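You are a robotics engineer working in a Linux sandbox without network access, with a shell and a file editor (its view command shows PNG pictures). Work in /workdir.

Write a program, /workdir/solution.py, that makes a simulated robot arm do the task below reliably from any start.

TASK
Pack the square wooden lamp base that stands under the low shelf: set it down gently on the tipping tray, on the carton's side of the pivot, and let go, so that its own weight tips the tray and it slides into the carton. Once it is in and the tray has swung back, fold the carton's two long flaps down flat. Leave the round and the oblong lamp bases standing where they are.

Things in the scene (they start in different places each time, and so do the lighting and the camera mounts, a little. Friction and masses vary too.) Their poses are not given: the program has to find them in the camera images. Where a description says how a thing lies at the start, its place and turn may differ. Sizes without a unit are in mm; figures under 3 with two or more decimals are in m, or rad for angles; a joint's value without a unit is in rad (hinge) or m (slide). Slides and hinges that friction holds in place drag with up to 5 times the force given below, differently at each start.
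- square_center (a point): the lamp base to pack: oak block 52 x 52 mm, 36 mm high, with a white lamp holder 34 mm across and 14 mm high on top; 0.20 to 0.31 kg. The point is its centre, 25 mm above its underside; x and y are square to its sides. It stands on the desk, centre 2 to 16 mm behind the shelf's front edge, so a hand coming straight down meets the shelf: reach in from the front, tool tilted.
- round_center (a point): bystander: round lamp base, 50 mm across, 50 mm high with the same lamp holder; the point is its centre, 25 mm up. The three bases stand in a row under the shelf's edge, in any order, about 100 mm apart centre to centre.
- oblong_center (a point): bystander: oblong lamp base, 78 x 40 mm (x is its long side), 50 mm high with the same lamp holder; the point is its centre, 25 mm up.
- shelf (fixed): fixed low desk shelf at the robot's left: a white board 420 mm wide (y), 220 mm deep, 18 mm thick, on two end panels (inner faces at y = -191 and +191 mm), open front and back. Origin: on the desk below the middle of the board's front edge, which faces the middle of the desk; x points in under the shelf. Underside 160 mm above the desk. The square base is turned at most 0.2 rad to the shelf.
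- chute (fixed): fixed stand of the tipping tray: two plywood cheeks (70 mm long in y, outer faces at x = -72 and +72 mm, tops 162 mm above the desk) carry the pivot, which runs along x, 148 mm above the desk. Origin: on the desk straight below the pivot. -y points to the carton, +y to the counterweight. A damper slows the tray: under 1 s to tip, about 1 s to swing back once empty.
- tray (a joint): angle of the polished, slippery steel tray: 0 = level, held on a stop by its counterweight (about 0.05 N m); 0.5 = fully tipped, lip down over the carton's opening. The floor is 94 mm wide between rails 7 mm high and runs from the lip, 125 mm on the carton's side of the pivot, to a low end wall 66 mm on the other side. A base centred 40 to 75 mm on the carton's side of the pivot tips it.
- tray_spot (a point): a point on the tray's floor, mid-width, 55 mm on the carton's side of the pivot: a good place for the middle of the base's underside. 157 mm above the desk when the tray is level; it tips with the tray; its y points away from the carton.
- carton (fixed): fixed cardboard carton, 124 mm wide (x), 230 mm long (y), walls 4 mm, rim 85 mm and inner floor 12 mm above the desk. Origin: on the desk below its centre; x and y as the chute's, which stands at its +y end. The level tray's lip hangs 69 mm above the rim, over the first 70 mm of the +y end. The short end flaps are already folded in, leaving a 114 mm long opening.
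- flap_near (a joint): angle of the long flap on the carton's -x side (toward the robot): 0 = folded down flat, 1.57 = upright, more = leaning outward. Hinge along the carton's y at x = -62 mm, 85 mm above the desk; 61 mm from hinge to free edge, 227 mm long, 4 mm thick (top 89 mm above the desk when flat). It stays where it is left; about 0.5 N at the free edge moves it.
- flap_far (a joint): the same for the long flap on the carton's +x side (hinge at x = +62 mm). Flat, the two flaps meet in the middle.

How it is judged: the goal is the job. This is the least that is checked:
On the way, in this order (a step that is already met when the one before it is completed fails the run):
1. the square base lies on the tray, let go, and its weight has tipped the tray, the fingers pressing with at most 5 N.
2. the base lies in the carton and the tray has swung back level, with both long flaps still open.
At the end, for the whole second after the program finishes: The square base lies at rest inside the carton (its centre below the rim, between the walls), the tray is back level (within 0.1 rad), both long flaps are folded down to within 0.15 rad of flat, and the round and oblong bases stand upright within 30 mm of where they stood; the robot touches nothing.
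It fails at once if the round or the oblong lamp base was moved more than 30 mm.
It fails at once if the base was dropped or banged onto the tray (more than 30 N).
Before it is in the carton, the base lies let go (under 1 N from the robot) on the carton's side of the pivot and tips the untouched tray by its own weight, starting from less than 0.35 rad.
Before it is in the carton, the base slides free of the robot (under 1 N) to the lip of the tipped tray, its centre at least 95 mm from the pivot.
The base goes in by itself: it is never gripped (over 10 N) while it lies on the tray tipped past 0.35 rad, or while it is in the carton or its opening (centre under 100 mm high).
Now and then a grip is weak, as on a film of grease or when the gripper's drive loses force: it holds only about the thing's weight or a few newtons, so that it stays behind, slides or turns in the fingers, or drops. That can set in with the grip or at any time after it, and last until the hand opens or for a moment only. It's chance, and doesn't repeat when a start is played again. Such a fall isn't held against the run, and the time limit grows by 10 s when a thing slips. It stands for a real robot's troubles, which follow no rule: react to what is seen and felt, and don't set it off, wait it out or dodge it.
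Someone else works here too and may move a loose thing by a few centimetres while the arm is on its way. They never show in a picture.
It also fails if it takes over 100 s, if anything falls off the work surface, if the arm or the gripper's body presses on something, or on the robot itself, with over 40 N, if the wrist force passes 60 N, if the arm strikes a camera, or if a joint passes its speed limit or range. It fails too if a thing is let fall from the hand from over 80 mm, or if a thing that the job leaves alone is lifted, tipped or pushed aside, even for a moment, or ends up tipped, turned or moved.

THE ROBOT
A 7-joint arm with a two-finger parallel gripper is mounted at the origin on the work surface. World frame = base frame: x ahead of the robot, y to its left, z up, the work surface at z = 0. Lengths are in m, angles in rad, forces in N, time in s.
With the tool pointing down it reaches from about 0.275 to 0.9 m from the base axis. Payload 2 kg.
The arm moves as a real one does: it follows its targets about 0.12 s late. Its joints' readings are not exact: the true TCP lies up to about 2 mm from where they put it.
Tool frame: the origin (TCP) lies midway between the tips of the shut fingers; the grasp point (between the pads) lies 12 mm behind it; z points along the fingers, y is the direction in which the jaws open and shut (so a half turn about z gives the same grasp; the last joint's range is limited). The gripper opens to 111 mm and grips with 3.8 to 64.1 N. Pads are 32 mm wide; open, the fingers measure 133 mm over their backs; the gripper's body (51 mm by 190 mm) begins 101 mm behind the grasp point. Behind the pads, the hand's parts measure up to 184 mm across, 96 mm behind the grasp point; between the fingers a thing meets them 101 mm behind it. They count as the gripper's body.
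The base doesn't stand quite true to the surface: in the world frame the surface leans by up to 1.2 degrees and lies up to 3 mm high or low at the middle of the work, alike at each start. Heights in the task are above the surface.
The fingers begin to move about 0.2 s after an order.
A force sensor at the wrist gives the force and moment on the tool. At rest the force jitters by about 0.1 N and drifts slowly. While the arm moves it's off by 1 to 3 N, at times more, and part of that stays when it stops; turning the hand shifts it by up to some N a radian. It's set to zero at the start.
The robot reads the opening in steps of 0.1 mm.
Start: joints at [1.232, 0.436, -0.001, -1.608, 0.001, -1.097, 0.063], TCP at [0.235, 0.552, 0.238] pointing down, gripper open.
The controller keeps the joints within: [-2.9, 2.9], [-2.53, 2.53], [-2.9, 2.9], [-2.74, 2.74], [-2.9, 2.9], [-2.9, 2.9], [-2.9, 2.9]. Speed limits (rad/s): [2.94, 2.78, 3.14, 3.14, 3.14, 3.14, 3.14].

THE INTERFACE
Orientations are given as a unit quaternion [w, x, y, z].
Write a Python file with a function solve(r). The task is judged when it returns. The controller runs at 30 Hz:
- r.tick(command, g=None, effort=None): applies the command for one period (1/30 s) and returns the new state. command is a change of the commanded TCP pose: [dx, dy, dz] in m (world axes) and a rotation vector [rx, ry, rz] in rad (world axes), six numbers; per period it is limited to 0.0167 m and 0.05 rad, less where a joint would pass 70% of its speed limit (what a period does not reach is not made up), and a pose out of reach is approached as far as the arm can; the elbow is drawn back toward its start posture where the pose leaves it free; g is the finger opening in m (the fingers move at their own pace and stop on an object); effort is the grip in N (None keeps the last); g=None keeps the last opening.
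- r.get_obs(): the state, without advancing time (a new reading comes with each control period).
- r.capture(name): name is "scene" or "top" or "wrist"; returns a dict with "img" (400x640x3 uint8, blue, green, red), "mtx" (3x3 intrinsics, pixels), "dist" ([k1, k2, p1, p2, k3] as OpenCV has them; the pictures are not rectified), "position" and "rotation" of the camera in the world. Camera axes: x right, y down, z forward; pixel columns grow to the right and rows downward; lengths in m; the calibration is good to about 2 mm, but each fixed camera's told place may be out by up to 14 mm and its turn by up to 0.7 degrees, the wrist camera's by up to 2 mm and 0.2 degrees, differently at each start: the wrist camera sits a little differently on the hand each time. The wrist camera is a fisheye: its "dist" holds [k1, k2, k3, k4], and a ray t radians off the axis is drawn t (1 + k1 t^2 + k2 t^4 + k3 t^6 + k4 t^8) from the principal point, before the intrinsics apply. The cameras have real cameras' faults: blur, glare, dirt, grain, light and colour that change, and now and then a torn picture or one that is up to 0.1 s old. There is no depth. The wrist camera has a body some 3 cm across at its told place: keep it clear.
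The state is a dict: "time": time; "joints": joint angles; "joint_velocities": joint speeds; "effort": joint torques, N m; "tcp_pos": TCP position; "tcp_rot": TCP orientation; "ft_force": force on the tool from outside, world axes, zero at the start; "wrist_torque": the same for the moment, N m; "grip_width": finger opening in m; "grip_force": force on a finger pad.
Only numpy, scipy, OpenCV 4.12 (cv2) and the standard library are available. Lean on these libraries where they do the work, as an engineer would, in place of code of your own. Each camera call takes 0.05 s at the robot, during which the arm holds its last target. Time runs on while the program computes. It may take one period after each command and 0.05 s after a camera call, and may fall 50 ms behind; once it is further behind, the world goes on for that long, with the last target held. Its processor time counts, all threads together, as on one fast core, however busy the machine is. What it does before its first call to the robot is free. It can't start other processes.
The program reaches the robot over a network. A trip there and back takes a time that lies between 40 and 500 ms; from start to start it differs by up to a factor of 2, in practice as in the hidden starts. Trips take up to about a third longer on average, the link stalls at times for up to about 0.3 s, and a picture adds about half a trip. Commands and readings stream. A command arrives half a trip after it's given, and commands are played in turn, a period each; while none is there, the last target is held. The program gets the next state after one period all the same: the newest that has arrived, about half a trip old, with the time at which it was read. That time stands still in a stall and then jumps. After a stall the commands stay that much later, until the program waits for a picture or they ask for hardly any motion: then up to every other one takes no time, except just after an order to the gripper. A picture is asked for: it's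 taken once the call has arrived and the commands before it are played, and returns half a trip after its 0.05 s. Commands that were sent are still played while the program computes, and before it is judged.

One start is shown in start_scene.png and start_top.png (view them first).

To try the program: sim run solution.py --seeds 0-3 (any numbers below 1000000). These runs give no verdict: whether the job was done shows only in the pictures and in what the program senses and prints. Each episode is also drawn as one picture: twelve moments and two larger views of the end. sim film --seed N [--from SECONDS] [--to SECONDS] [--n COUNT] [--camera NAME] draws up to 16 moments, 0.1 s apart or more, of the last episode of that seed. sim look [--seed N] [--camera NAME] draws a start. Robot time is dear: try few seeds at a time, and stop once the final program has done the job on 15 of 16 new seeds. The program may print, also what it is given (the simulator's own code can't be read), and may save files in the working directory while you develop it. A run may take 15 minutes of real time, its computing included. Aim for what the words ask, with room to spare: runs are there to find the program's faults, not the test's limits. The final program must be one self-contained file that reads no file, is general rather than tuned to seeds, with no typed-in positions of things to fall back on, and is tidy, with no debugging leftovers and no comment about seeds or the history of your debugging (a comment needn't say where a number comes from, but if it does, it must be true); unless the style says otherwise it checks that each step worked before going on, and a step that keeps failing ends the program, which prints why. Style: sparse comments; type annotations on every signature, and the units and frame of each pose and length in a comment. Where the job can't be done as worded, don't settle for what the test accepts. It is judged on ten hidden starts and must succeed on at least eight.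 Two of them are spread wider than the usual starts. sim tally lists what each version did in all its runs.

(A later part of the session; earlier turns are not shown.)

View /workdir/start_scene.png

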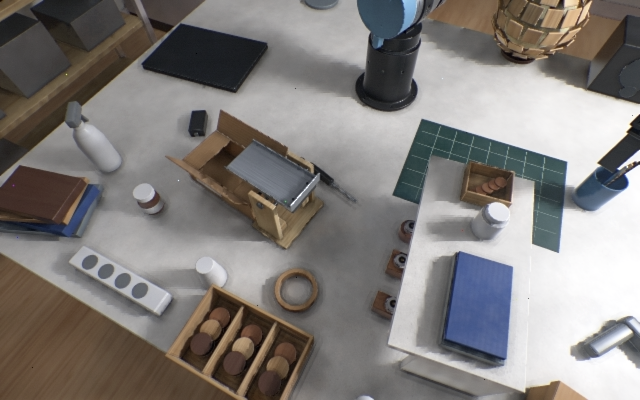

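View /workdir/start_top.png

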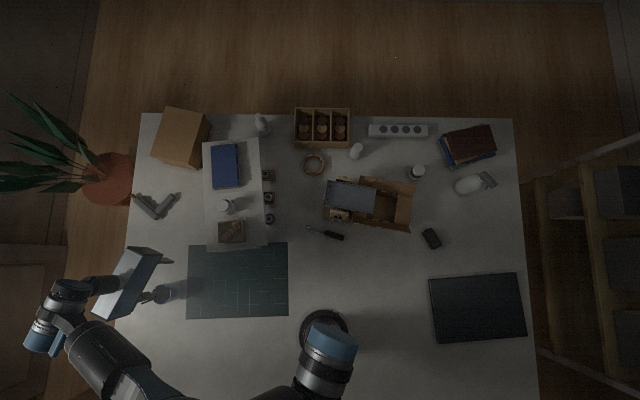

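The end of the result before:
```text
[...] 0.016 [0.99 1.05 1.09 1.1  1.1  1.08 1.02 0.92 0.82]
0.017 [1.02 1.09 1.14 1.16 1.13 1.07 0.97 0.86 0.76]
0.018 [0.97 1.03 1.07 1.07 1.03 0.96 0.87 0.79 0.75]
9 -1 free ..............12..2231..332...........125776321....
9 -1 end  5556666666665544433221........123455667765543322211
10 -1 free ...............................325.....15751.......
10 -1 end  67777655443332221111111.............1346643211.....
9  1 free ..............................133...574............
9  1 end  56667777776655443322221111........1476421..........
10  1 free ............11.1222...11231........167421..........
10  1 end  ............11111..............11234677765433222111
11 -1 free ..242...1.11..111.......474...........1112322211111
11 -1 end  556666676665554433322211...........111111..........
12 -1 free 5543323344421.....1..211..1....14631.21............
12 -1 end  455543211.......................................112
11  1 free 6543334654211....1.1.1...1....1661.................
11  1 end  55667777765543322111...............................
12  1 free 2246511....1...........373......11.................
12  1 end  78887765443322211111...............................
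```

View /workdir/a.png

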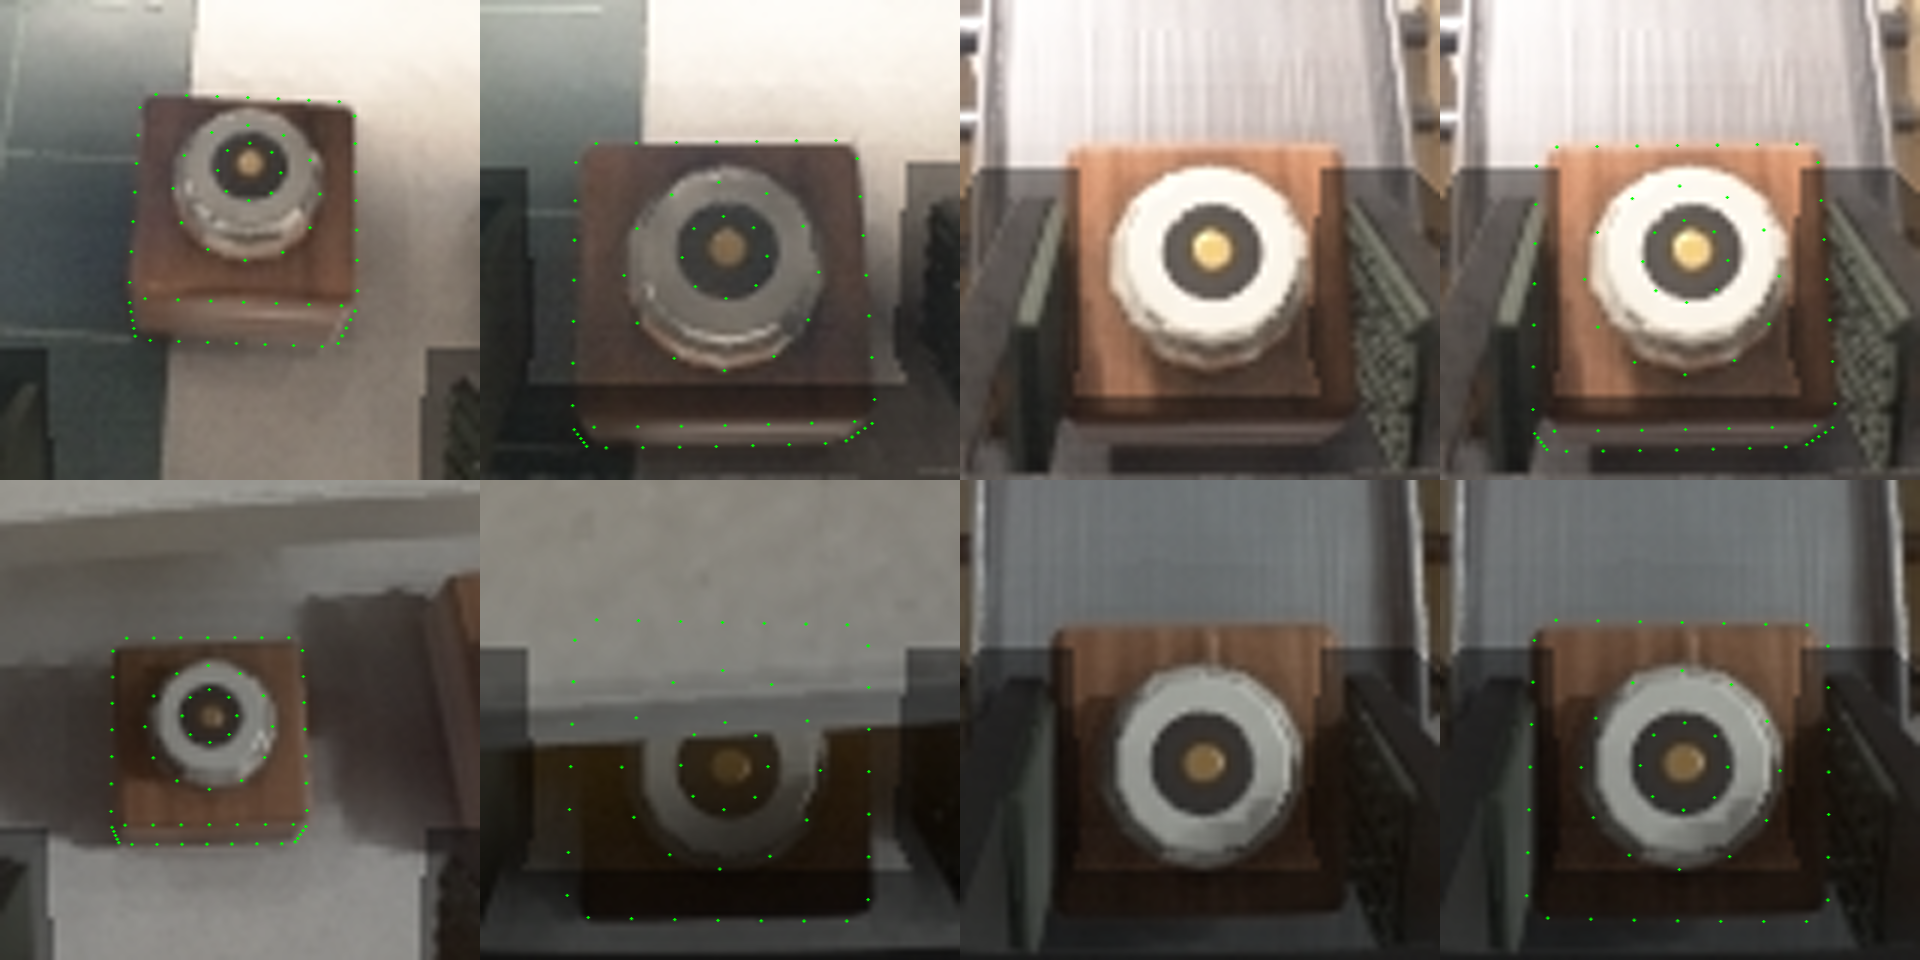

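```bash
cd /workdir; python3 - <<'E'
s=open('solution.py').read()
def rep(a,b):
    global s
    assert s.count(a)==1,(s.count(a),a)
    s=s.replace(a,b)
def between(a,b,new):
    global s
    i=s.index(a); j=s.index(b,i) if b else len(s)
    s=s[:i]+new+s[j:]
rep("[[0.028, 0, -0.113]]","[[0.0245, 0, -0.113]]")
rep("(-0.019, side * (opening / 2 - 0.002), -0.115), (0.019, side * (opening / 2 + 0.016), 0.003)","(-0.017, side * (opening / 2 + 0.001), -0.09), (0.017, side * (opening / 2 + 0.015), 0.001)")
rep("ring(0.007, BASE_HEIGHT, 1, 8), ring(0.017, BLOCK_HEIGHT + 0.003, 1, 12)","ring(0.008, BASE_HEIGHT, 1, 10), ring(0.017, BLOCK_HEIGHT + 0.006, 1, 12)")
rep("box((-BLOCK / 2, -BLOCK / 2, 0), (BLOCK / 2, BLOCK / 2, BLOCK_HEIGHT)))","box((-0.0255, -0.0255, 0), (0.0255, 0.0255, BLOCK_HEIGHT)))  # its edges are rounded")
rep("def flap_model() -> Array:","def flap_model() -> list[Array]:")
rep("return np.concatenate([free, end])","return [free, end]")
rep('''class Interrupted(Exception):
    """A move stopped by its guard."""
''','''class Slipped(Exception):
    """The square base is not, or no longer, in the hand."""
''')
between("def find_row(","def flap_pose(",'''def find_row(views: list[View], cell: Cell, known: list[Pose] | None = None) -> list[Pose]:
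    """Square, oblong and round base: the best way to hand the three shapes out over three places."""
    corners = cell.shelf.at(box_corners((-0.13, -0.23, 0), (0.13, 0.23, 0)))
    (x0, y0, _), (x1, y1, _) = corners.min(0), corners.max(0)
    sweep = Sweep(views, (x0, x1, y0, y1), 0.002, cell.shelf.p[2])
    gate = (abs(cell.shelf.local(sweep.points)[:, :2]) < (0.085, 0.18)).all(1).reshape(sweep.x.shape)
    fits = []
    for k, (model, span) in enumerate(((SQUARE, np.pi / 2), (OBLONG, np.pi), (ROUND, 0.1))):
        guesses = sweep.peaks(moved(model, placed(z=BLOCK_HEIGHT / 2)), np.arange(0, span, 0.13), 4, gate)
        guesses += [known[k]] if known else []
        fits.append([refine(views, model, cell.on_desk(g, BLOCK_HEIGHT / 2), (0.006, 0.006, 0, 0, 0, 0.15), 15) for g in guesses])
        if known and k > 0:  # a bystander that is out of sight is taken to stand where it stood
            fits[k].append((known[k], 0.7))
    rows = [row for row in product(*fits) if all(np.linalg.norm(row[i][0].p - row[i - 1][0].p) > 0.04 for i in range(3))]
    if not rows:
        raise Failure("the three lamp bases were not found")
    square, oblong, round_ = max(rows, key=lambda row: sum(score for _, score in row))
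    print('row', [round(x[1], 2) for x in (square, oblong, round_)], [cell.shelf.local(x[0].p)[:2] for x in (square, oblong, round_)], round(square[0].yaw, 3))  #DBG
    return [best_of([square], 0.55, "square base"), oblong[0], round_[0]]


def colour_match(views: list[View], base: Pose) -> float:
    """From 0 to 1: how well the block shows wood and the holder's top doesn't, for a world pose."""
    spots = []
    for axis, sign, u, v in product(range(3), (-1, 1), (-0.6, 0, 0.6), (-0.6, 0, 0.6)):
        normal, on_holder = sign * np.eye(3)[axis], axis == 2 and sign == 1
        half = (0.012, 0.012, BASE_HEIGHT - BLOCK_HEIGHT / 2) if on_holder else (BLOCK / 2, BLOCK / 2, BLOCK_HEIGHT / 2)
        spots.append([*np.insert([u, v], axis, sign) * half, *normal, not on_holder])
    spots = np.array(spots)
    points, normals = base.at(spots[:, :3]), base.R.apply(spots[:, 3:6])
    total = weight = 0.0
    for view in views:
        sight = view.camera.p - points
        pixels = view.project(points)[None]
        facing = np.maximum((sight * normals).sum(1) / np.linalg.norm(sight, axis=1), 0) * sample(view.mask, pixels)[0]
        wood = np.clip(sample(view.wood, pixels)[0] / 0.35, 0, 1)
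        total, weight = total + (facing * (1 - abs(wood - spots[:, 6]))).sum(), weight + facing.sum()
    return float(total / (weight + 1e-9))


def underside(base: Pose) -> float:
    """World height (m) of the square base's lowest point."""
    return float(base.at(SQUARE[:, 0])[:, 2].min())


def find_fallen(views: list[View], cell: Cell, bystanders: list[Pose], near: Array) -> tuple[Pose, float]:
    """The square base on any of its faces, on the desk or the tray, around the world point near (m)."""
    window = (near[0] - 0.2, near[0] + 0.2, near[1] - 0.2, near[1] + 0.2)

    def judged(guess: Pose, floor: float, reach: Any, rounds: int) -> tuple[float, Pose, float]:
        pose, score = refine(views, SQUARE, guess, reach, rounds)
        sunk = cell.on_desk(pose, floor).p[2] - underside(pose)
        return score * colour_match(views, pose) - 20 * max(abs(sunk) - 0.004, 0), pose, floor

    fits = []
    for floor in (0.0, TRAY_FLOOR):
        sweep = Sweep(views, window, 0.0025, cell.on_desk(placed(*near), floor).p[2])
        x, y, _ = cell.chute.local(sweep.points).T
        free = (abs(x) < 0.04) & (y > -0.11) & (y < 0.06) if floor else (abs(x) > 0.07) | (y > 0.04) | (y < -0.3)
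        for other in bystanders:
            free &= np.linalg.norm(sweep.points - other.p, axis=1) > 0.045
        gate = np.clip(cv2.GaussianBlur(sweep.plane(0.036)[1], (0, 0), 6) / 0.2, 0.3, 1) * free.reshape(sweep.x.shape)
        for roll, height, span in ((0, 0.018, np.pi / 2), (np.pi / 2, 0.026, 2 * np.pi), (np.pi, 0.032, np.pi / 2)):
            lying = Pose(height * UP, Rot.from_euler("x", roll))
            for guess in sweep.peaks(moved(SQUARE, lying), np.arange(0, span, 0.157), 2 if floor else 4, gate):
                fits.append(judged(cell.on_desk(guess, floor) * lying, floor, (0.006, 0.006, 0.006, 0.15, 0.15, 0.15), 10))
    fits.sort(key=lambda fit: -fit[0])
    finer = [judged(pose, floor, (0.005, 0.005, 0.005, 0.3, 0.3, 0.3), 40) for _, pose, floor in fits[:4]]
    score, pose, _ = max(finer + fits, key=lambda fit: fit[0])
    return pose, score


def find_in_hand(view: View, held: Pose) -> Pose:
    """The base's pose in the tool frame: as it was gripped, unless it has clearly slid or turned."""
    expected = view.tcp * held
    plain = refine([view], SQUARE, expected, (0.003, 0.003, 0.003, 0, 0, 0), 15)[1]
    pivot = Pose(expected.p, view.tcp.R)
    offset = pivot.inv() * expected
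    pose, score = refine([view], moved(SQUARE, offset), pivot, (0.022, 0.002, 0.025, 0, 0.9, 0), 60)
    print('inhand', round(plain, 2), round(score, 2), pivot.local(pose.p), (pivot.R.inv() * pose.R).as_rotvec())  #DBG
    return view.tcp.inv() * pose * offset if score > plain + 0.2 else held


''')
between("def sweep_angle(","# ---------------------------------------------------------------- planning",'''def hinge_angle(views: list[View], parts: list[Array], pose_at: Callable[[float], Pose], angles: Array) -> float:
    """The angle at which every part of a hinged thing finds support in every view."""
    poses = [pose_at(angle) for angle in angles]
    places, turns = np.array([pose.p for pose in poses]), np.array([pose.R.as_matrix() for pose in poses])
    support = [np.maximum(agreement([view], part, places, turns), 0) + 0.2 for view in views for part in parts]
    return float(angles[np.prod(support, axis=0).argmax()])


def flap_angle(views: list[View], chute: Pose, side: int, least: float) -> float:
    parts = [part * (-side, 1, 1) for part in FLAP]
    return hinge_angle(views, parts, lambda angle: flap_pose(chute, side, angle), np.arange(least, 2.8, 0.015))


def tray_angle(views: list[View], chute: Pose) -> float:
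    pivot = placed(z=PIVOT_HEIGHT)
    return hinge_angle(views, [TRAY], lambda angle: chute * Pose(pivot.p, Rot.from_euler("x", angle)) * pivot.inv(),
                       np.arange(-0.04, 0.56, 0.01))


def carton_change(before: View, after: View, chute: Pose) -> float:
    return 1.0


''')
rep('''        self.planes: dict''','''        self.points = np.c_[self.x.ravel(), self.y.ravel(), np.full(self.x.size, floor)]
        self.planes: dict''')
rep("def plan_grasp(base: Pose, cell: Cell, others: list[Box]) -> Grasp:","def plan_grasp(base: Pose, cell: Cell, bystanders: list[Pose]) -> Grasp:")
rep("    fixed = fixtures(cell)\n","""    fixed = fixtures(cell)
    others = [Box(bystanders[0], (-0.039, -0.02, -0.018), (0.039, 0.02, 0.032)),
              Box(Pose(bystanders[1].p, cell.shelf.R), (-0.025, -0.025, -0.018), (0.025, 0.025, 0.032))]
""")
rep("for rise in (0.04, 0.09)]","for rise in (0.055, 0.09)]")
rep("ways = [0.04 * UP]","ways = [0.05 * UP]")
rep("0.225 - centre[2]","CARRY_HEIGHT - centre[2]")
rep("GRIP_FORCE = 40.0\n","GRIP_FORCE = 45.0\nCARRY_HEIGHT = 0.24  # m, the grasp point above the desk\n")
rep("guard: Callable[[], bool] | None = None) -> None:\n        \"\"\"Passes through world TCP poses at speed m/s (one figure, or one per leg), corners rounded.\"\"\"","stop: Callable[[], bool] | None = None) -> bool:\n        \"\"\"Passes through world TCP poses at speed m/s (one figure, or one per leg). False if stopped on the way.\"\"\"")
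rep("""            if guard and guard():
                raise Interrupted
""","""            if stop and stop():
                return False
        return True
""")
between("    def bump_guard(","    def jaws(",'''    def reach(self, *poses: Pose, speed: Any) -> bool:
        """A move that backs off to where it met something, if it does."""
        zero = np.array(self.state["ft_force"])
        if self.move(*poses, speed=speed, stop=lambda: bool(np.linalg.norm(self.state["ft_force"] - zero) > 10)):
            return True
        self.move(Pose(self.tcp.p + 0.005 * UP, self.target.R))
        return False

''')
between("    def await_jaws(","    def look(",'''    def until(self, done: Callable[[], bool], seconds: float) -> bool:
        for _ in range(round(seconds * RATE)):
            self.step(self.target)
            if done():
                return True
        return False

    def release(self, opening: float) -> None:
        self.jaws(opening)
        if not self.until(lambda: abs(self.state["grip_width"] - opening) < 0.002, 3):
            raise Failure("the gripper doesn't open")

    def lost_hold(self) -> bool:
        return bool(abs(self.state["grip_width"] - BLOCK) > 0.005)

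''')
rep('''    @property
    def yaw(self)''','''    def raised(self, height: float) -> Pose:
        return Pose(self.p + height * UP, self.R)

    @property
    def yaw(self)''')
between("def over_chute(",None,'''def over_chute(chute: Pose, x: float, y: float, z: float, tilt: float = 0.0) -> Pose:
    """World TCP pose for a place (m) in the chute's frame, jaws across the tray."""
    return chute * Pose(np.array([x, y, z]), tool(np.pi / 2, tilt))


class Job:
    def __init__(self, robot: Any) -> None:
        self.arm = Arm(robot)
        self.fallen = False

    def survey(self) -> None:
        """Finds the shelf, the chute, the flaps' angles and the three bases."""
        arm = self.arm
        arm.move(arm.target.raised(0.11), Pose(np.array([0.44, 0.16, 0.35]), tool(np.pi / 2, 0.3)))
        for shift in (0.0, 0.03, -0.03):
            views = [arm.look_from(Pose(np.array([0.48 + shift, 0.04, 0.26]), tool(np.pi / 2, 0.5))),
                     arm.look_from(Pose(np.array([0.52 - shift, -0.15, 0.27]), tool(np.pi / 2)))]
            try:
                chute = find_chute(views[1:])
                views += self.view_flaps(chute)
                self.cell = fit_cell(views[1:], find_shelf(views), chute)
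                self.base, *self.bystanders = find_row(views[:2], self.cell)
            except Failure as failure:
                print(f"looking again: {failure}")
                continue
            self.flaps = {side: flap_angle(views[2:], self.cell.chute, side, 1.2) for side in (-1, 1)}
            self.empty_carton = self.view_inside()
            return
        raise Failure("the scene could not be made out")

    def view_flaps(self, chute: Pose) -> list[View]:
        return [self.arm.look_from(over_chute(chute, x, y, 0.225)) for x, y in ((0.07, -0.27), (-0.07, -0.25))]

    def view_inside(self) -> View:
        """A slanted look past the tray's lip and under the far end flap."""
        return self.arm.look_from(over_chute(self.cell.chute, 0, -0.21, 0.21, -0.35))

    def relocate(self) -> float:
        """Looks for the bases anew; returns how far (m) the square one is from where it was thought to be."""
        before = self.base
        for tries_left in (2, 1, 0):
            views = [self.arm.look()]
            try:
                if self.fallen:
                    level = Pose(before.p, Rot.identity())
                    offset = level.inv() * before
                    fit = refine(views, moved(SQUARE, offset), level, (0.012, 0.012, 0, 0, 0, 0.2))
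                    self.base = best_of([fit], 0.45, "fallen base") * offset
                else:
                    self.base, *self.bystanders = find_row(views, self.cell, [before, *self.bystanders])
                break
            except Failure as failure:
                if not tries_left:
                    raise Slipped(str(failure)) from failure
        return float(np.linalg.norm(self.base.p - before.p))

    def between_fingers(self) -> bool:
        """False if the base is clearly somewhere else than the hand expects it."""
        views = [self.arm.look()]
        here = refine(views, SQUARE, self.base, (0.004, 0.004, 0.004, 0, 0, 0), 10)[1]
        pose, score = refine(views, SQUARE, self.base, (0.04, 0.04, 0.004, 0, 0, 0.3), 30)
        print('between', round(here, 2), round(score, 2), self.base.local(pose.p))  #DBG
        return score < max(here + 0.2, 0.6) or bool(np.linalg.norm(pose.p - self.base.p) < 0.008)

    def approach(self) -> Grasp:
        """Brings the open fingers around the base, looking again at each stage since things may be moved."""
        arm, stage = self.arm, 2
        for _ in range(9):
            grasp = plan_grasp(self.base, self.cell, self.bystanders)
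            arm.jaws(grasp.opening)
            if stage == 2:
                arm.move(grasp.path[2])
                self.relocate()
                stage = 1
            elif stage == 1:
                arm.move(Pose(np.r_[grasp.path[1].p[:2], arm.target.p[2]], grasp.path[1].R), grasp.path[1], speed=0.25)
                stage = 1 if self.relocate() > 0.008 else 0
            elif arm.reach(grasp.path[1], grasp.path[0], speed=0.08) and self.between_fingers():
                print('grasp', grasp.path[0].R.as_euler("ZYX"), grasp.opening, round(grasp.clearance, 4), round(arm.state["time"], 1))  #DBG
                return grasp
            else:
                arm.move(grasp.path[1], speed=0.12)
                self.relocate()
                stage = 1
        raise Failure("the hand could not get around the square base")

    def grip(self, grasp: Grasp) -> Pose:
        """Closes, lifts a little and feels for the weight. Returns the base's pose in the tool frame."""
        arm = self.arm
        empty, held = arm.force(), arm.tcp.inv() * self.base
        arm.jaws(0.0, GRIP_FORCE)
        if arm.until(lambda: arm.state["grip_force"] > 0.7 * GRIP_FORCE, 1.8) and not arm.lost_hold():
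            arm.move(grasp.path[0].raised(0.008), speed=0.04)
            arm.settle()
            weight = (empty - arm.force())[2]
            print('weight', round(weight, 2), arm.state["grip_width"], arm.state["grip_force"])  #DBG
            if weight > 1.0 and not arm.lost_hold():
                return held
            arm.move(grasp.path[0].raised(0.001), speed=0.04)
        arm.release(grasp.opening)
        arm.move(grasp.path[1], speed=0.12)
        raise Slipped("the grip did not hold")

    def tray_pose(self, held: Pose) -> Pose:
        """World TCP pose that has the base, held at this pose in the tool frame, lying flat on the tray's spot."""
        axes = (self.arm.target.R * held.R).as_matrix()
        k = abs(axes[2]).argmax()
        x, _, z = held.R.as_matrix()[:, k] * np.sign(axes[2, k])
        spot = over_chute(self.cell.chute, 0, TRAY_SPOT, TRAY_FLOOR, float(np.clip(np.arctan2(x, -z), -0.5, 1.0)))
        base = Pose(np.zeros(3), spot.R) * held
        return Pose(spot.p - [*base.p[:2], underside(base)], spot.R)

    def carry(self, grasp: Grasp, held: Pose) -> Pose:
        """Takes the base out and over the tray. Returns its pose in the tool frame as seen there."""
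        arm, spot = self.arm, self.tray_pose(held)
        over = Pose(np.r_[spot.p[:2], grasp.path[2].p[2]], spot.R)
        if arm.move(*grasp.path[1:], over, spot.raised(0.035), speed=(0.12, 0.25, 0.25, 0.15), stop=arm.lost_hold):
            view = arm.look()
            if not arm.lost_hold():
                return find_in_hand(view, held)
        lost_at = arm.tcp
        arm.settle()
        if arm.state["grip_width"] > 0.01:  # still pinched, as by its holder: take it back before letting go
            way_back = grasp.path[:0:-1] if arm.target.p[2] > grasp.path[1].p[2] + 0.03 else grasp.path[1:2]
            arm.move(*way_back, speed=0.2)
            lost_at = grasp.path[0]
            arm.reach(lost_at.raised(0.015), speed=0.03)
            arm.release(grasp.opening)
            arm.move(grasp.path[1], speed=0.12)
        self.base = lost_at * held
        raise Slipped("the base fell from the hand")

    def set_down(self, held: Pose) -> None:
        """Lowers the base until the tray is felt, and lets go."""
        arm, spot = self.arm, self.tray_pose(held)
        arm.move(Pose(np.r_[spot.p[:2], arm.target.p[2]], spot.R), spot.raised(0.007), speed=0.06)
        arm.settle()
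        free, sag = arm.force()[2], arm.tcp.p[2] - arm.target.p[2]
        for _ in range(4):
            arm.move(spot.raised(-0.009), speed=0.005, stop=lambda: arm.state["ft_force"][2] > free + 1.2 or arm.lost_hold())
            touch = arm.tcp.p[2] - sag - spot.p[2]
            arm.move(spot.raised(touch - 0.0005), speed=0.01)
            arm.settle()
            support = arm.force()[2] - free
            print('touch', round(touch, 4), round(support, 2), round(arm.state["time"], 1))  #DBG
            if support > 0.5 or arm.lost_hold():
                break
        else:
            raise Failure("the tray was not felt under the base")
        arm.release(0.07)
        self.base = arm.tcp * held
        arm.move(arm.target.raised(0.05), speed=0.15)

    def packed(self) -> bool:
        """Whether the base lies in the carton and the tray has swung back."""
        chute = self.cell.chute
        self.arm.wait(0.8)
        for _ in range(4):
            view = self.view_inside()
            print('packed', tray_angle([view], chute), carton_change(self.empty_carton, view, chute))  #DBG
            if tray_angle([view], chute) < 0.08:
                return carton_change(self.empty_carton, view, chute) > 0.5
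            self.arm.wait(0.8)
        raise Failure("the tray stays tipped")

    def search(self) -> None:
        """Finds the square base again, around where it was last known to be."""
        arm, near = self.arm, self.base.p
        if self.cell.shelf.local(arm.target.p)[0] > -0.055:
            out = self.cell.shelf.R.apply([-0.06 - self.cell.shelf.local(arm.target.p)[0], 0, 0])
            arm.move(Pose(arm.target.p + out + 0.02 * UP, arm.target.R), speed=0.15)
        arm.jaws(0.1)
        rise = arm.target.raised(0.26 - arm.target.p[2])
        for back in (0.13, 0.03):
            spots = [Pose(np.r_[near[:2] + self.cell.shelf.R.apply([-back, side, 0])[:2], 0.27], tool(np.pi / 2)) for side in (0.05, -0.05)]
            views = [arm.look_from(rise, spots[0]), arm.look_from(spots[1])]
            pose, score = find_fallen(views, self.cell, self.bystanders, near)
            print('fallen', pose.p, pose.R.as_euler("ZYX"), round(score, 2), round(arm.state["time"], 1))  #DBG
            if score > 0.45:
                self.base, self.fallen = pose, True
                return
            rise = arm.target
        raise Failure("the square base is neither in the carton nor anywhere in sight")

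    def pack(self) -> None:
        for _ in range(4):
            try:
                grasp = self.approach()
                self.set_down(self.carry(grasp, self.grip(grasp)))
            except Slipped as slip:
                print(f"trying again: {slip}")
                if str(slip) == "the grip did not hold":
                    continue
            x, y, z = self.cell.chute.local(self.base.p)
            if abs(x) < 0.08 and y < 0.03 and z > RIM and self.packed():
                return
            self.search()
        raise Failure("the square base could not be got into the carton")

    def fold(self, side: int, angle: float) -> bool:
        """Swings a flap down with the shut fingers. True if it is felt to reach its stop."""
        arm, chute = self.arm, self.cell.chute

        def tip(a: float) -> Pose:
            """World TCP pose that holds the flap at angle a: by its free edge while it leans out, then by its face."""
            if a > np.pi / 2:
                out, up = -FLAP_WIDTH * np.cos(a) + 0.004, FLAP_WIDTH * np.sin(a) - 0.014
            else:
                out, up = -0.047 * np.cos(a) + 0.004 * np.sin(a), 0.047 * np.sin(a) + 0.004 * np.cos(a)
            return over_chute(chute, side * (HINGE_X + out + FINGER_THICKNESS), CARTON_Y - 0.02, RIM + up)

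        beside, flat = tip(angle) * placed(y=side * 0.012), tip(0)
        clear = chute.p[2] + 0.18
        arm.move(beside.raised(clear - beside.p[2]), beside, speed=(0.3, 0.12))
        free, seated = np.array(arm.state["ft_force"])[2], False
        if arm.reach(*[tip(a) for a in np.linspace(angle, 0.2, 14)], flat.raised(0.0035), speed=[0.08] * 14 + [0.02]):
            for height in np.arange(0.0035, -0.005, -0.0012):
                arm.move(flat.raised(height))
                arm.wait(0.35)
                pressure = arm.force()[2] - free
                print('press', round(height, 4), round(pressure, 1), end='; ')  #DBG
                if pressure > 5:
                    seated = True
                    break
        arm.move(arm.target.raised(clear - arm.target.p[2]), speed=0.2)
        return seated

    def close_carton(self) -> None:
        self.arm.jaws(0.0, 20)
        for _ in range(3):
            seated = {side: self.fold(side, angle) for side, angle in self.flaps.items()}
            views = self.view_flaps(self.cell.chute)
            seen = {side: flap_angle(views, self.cell.chute, side, 0.0) for side in (-1, 1)}
            print('flaps', self.flaps, seated, seen, tray_angle(views, self.cell.chute))  #DBG
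            # The pictures tell open from shut; the last few degrees are known by touch.
            self.flaps = {side: max(angle, 0.6) for side, angle in seen.items() if angle > 0.45 or not seated.get(side, True)}
            if not self.flaps:
                return
        raise Failure("a flap won't stay down")


def solve(r: Any) -> None:
    job = Job(r)
    try:
        job.survey()
        job.pack()
        job.close_carton()
        print("done: the square base is in the carton and both flaps are down")
    except Failure as failure:
        print(f"stopped: {failure}")
''')
open('solution.py','w').write(s)
E
sim run dev/rec.py --seeds 2-5
```

```text
seed 2: ran (60.57 s, 2.25 s of it while the program computed)
  peaks (forces smoothed over 0.04 s; joint_speed as a share of its limit): {'wrist_N': 18.81, 'joint_speed': 0.48}
  printed:
    row [0.96, 0.91, 0.93] [array([ 0.0108, -0.0968]), array([ 0.0032, -0.0022]), array([0.0043, 0.1022])] 0.304
    row [1.21, 0.7, 0.85] [array([ 0.0096, -0.0986]), array([ 0.0032, -0.0022]), array([0.0039, 0.1003])] 0.325
    row [1.23, 0.96, 0.85] [array([ 0.0108, -0.0978]), array([ 0.0034, -0.004 ]), array([0.0042, 0.1015])] 0.326
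    between 1.16 1.17 [-0.0001 -0.0004 -0.0003]
    grasp [ 1.8967 -0.7     3.1416] 0.078 0.0224 21.6
    weight 2.85 0.051884000000000007 44.97834920883179
    inhand 1.0 1.01 [-0.0006  0.0017  0.0047] [ 0.     -0.0024 -0.    ]
    touch -0.0014 1.73 34.8
    packed -0.04 1.0
    press 0.0035 2.9; press 0.0023 3.0; press 0.0011 3.7; press -0.0001 16.2; press 0.0035 0.7; press 0.0023 0.8; press 0.0011 0.9; press -0.0001 10.9; flaps {-1: 1.8449999999999958, 1: 2.114999999999994} {-1: True, 1: True} {-1: 0.03, 1: 0.18} 6.938893903907228e-18
    done: the square base is in the carton and both flaps are down
    {'desk': (array([-0.    , -0.    , -0.0091]), array([-0.0087, -0.0089,  0.    ])), 'shelf': (array([ 0.5005,  0.2195, -0.0068]), array([-0.0044, -0.0057,  1.8214])), 'chute': (array([ 0.4911, -0.0686, -0.0025]), array([-0.0079, -0.0097, -0.1782]))}
    data/r_217735668.pkl cpu 3.2
seed 3: ran (60.29 s, 2.3 s of it while the program computed)
  peaks (forces smoothed over 0.04 s; joint_speed as a share of its limit): {'wrist_N': 13.24, 'joint_speed': 0.4}
  printed:
    row [1.0, 0.85, 1.04] [array([0.009 , 0.1066]), array([ 0.0018, -0.0992]), array([ 0.0083, -0.0002])] 0.413
    row [1.09, 0.94, 0.7] [array([0.0104, 0.1042]), array([ 0.0023, -0.1027]), array([ 0.0083, -0.0002])] 0.422
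    row [1.23, 1.03, 1.06] [array([0.0102, 0.1047]), array([ 0.0033, -0.1042]), array([ 0.0096, -0.0026])] 0.41
    between 1.28 1.29 [ 0.0004  0.0011 -0.002 ]
    grasp [ 1.9812 -0.55    3.1416] 0.078 0.0218 20.9
    weight 2.49 0.051884000000000007 44.898067116737366
    inhand 1.16 1.25 [0.0014 0.0008 0.0044] [0.     0.0447 0.    ]
    touch 0.0011 1.62 34.2
    packed -0.04 1.0
    press 0.0035 0.5; press 0.0023 1.5; press 0.0011 1.4; press -0.0001 2.7; press -0.0013 12.9; press 0.0035 0.5; press 0.0023 0.6; press 0.0011 0.4; press -0.0001 6.6; flaps {-1: 2.1299999999999937, 1: 1.7699999999999962} {-1: True, 1: True} {-1: 0.06, 1: 0.0} 6.938893903907228e-18
    done: the square base is in the carton and both flaps are down
    {'desk': (array([0.    , 0.    , 0.0011]), array([-0.0109,  0.006 ,  0.    ])), 'shelf': (array([ 0.4803,  0.2403, -0.0045]), array([0.0065, 0.0094, 1.9392])), 'chute': (array([ 0.5466, -0.0775, -0.0011]), array([-0.011 ,  0.0059, -0.0181]))}
    data/r_217735831.pkl cpu 3.3
seed 4: ran (59.23 s, 2.31 s of it while the program computed)
  peaks (forces smoothed over 0.04 s; joint_speed as a share of its limit): {'wrist_N': 19.81, 'joint_speed': 0.43}
  printed:
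    row [0.77, 0.9, 0.95] [array([ 0.0069, -0.1013]), array([0.0112, 0.1006]), array([0.0003, 0.0022])] 0.632
    row [0.98, 0.9, 0.7] [array([ 0.0075, -0.1054]), array([0.0101, 0.0972]), array([0.0003, 0.0022])] 0.608
    row [1.13, 0.88, 1.09] [array([ 0.0071, -0.1045]), array([0.0119, 0.101 ]), array([0.001, 0.001])] 0.58
    between 1.28 1.29 [ 0.      0.0005 -0.0006]
    grasp [ 2.1504 -0.8     3.1416] 0.078 0.0254 21.6
    weight 2.39 0.051884000000000007 44.99668300151825
    inhand 0.97 0.98 [-0.0001  0.0013  0.0036] [-0.     -0.0121 -0.    ]
    touch 0.0016 1.21 36.1
    packed -0.04 1.0
    press 0.0035 3.8; press 0.0023 17.6; press 0.0035 -0.1; press 0.0023 4.1; press 0.0011 17.7; flaps {-1: 2.0249999999999946, 1: 2.0549999999999944} {-1: True, 1: True} {-1: 0.045, 1: 0.18} 6.938893903907228e-18
    done: the square base is in the carton and both flaps are down
    {'desk': (array([-0.    , -0.    , -0.0134]), array([-0.0087, -0.0163,  0.    ])), 'shelf': (array([ 0.514 ,  0.314 , -0.0077]), array([-0.0076, -0.0116,  1.9661])), 'chute': (array([ 0.554 , -0.0163, -0.004 ]), array([-0.0073, -0.0171, -0.1799]))}
    data/r_217735552.pkl cpu 3.2
seed 5: ran (58.69 s, 2.33 s of it while the program computed)
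  peaks (forces smoothed over 0.04 s; joint_speed as a share of its limit): {'wrist_N': 14.34, 'joint_speed': 0.4}
  printed:
    row [0.91, 0.74, 0.93] [array([0.0125, 0.1036]), array([ 0.0127, -0.1023]), array([ 0.0093, -0.0039])] 0.6
    row [1.0, 0.81, 0.7] [array([0.0125, 0.1026]), array([ 0.014 , -0.1046]), array([ 0.0093, -0.0039])] 0.592
    row [1.12, 0.86, 0.98] [array([0.0129, 0.1033]), array([ 0.0146, -0.106 ]), array([ 0.0108, -0.006 ])] 0.594
    between 1.21 1.21 [ 0.0001 -0.0008  0.0012]
    grasp [ 2.1646 -0.65    3.1416] 0.078 0.0247 20.4
    weight 3.0 0.051884000000000007 44.95177209377289
    inhand 1.18 1.19 [ 0.0007  0.0017 -0.0037] [ 0.    -0.043 -0.   ]
    touch -0.0024 1.88 34.3
    packed -0.009999999999999995 1.0
    press 0.0035 0.0; press 0.0023 0.4; press 0.0011 9.5; press 0.0035 2.3; press 0.0023 2.4; press 0.0011 4.8; press -0.0001 14.4; flaps {-1: 1.8599999999999957, 1: 2.084999999999994} {-1: True, 1: True} {-1: 0.195, 1: 0.015} 0.010000000000000009
    done: the square base is in the carton and both flaps are down
    {'desk': (array([-0.    , -0.    , -0.0113]), array([-0.009 , -0.0146,  0.    ])), 'shelf': (array([ 0.5049,  0.2996, -0.0068]), array([-0.0038, -0.0072,  2.1618])), 'chute': (array([ 0.5821, -0.0395, -0.0022]), array([-0.0081, -0.0151, -0.1173]))}
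    data/r_217735218.pkl cpu 3.3
seed 2 drawn, picture: /workdir/pics/film_10_2.png
seed 3 drawn, picture: /workdir/pics/film_10_3.png
seed 4 drawn, picture: /workdir/pics/film_10_4.png
seed 5 drawn, picture: /workdir/pics/film_10_5.png
4 run
```

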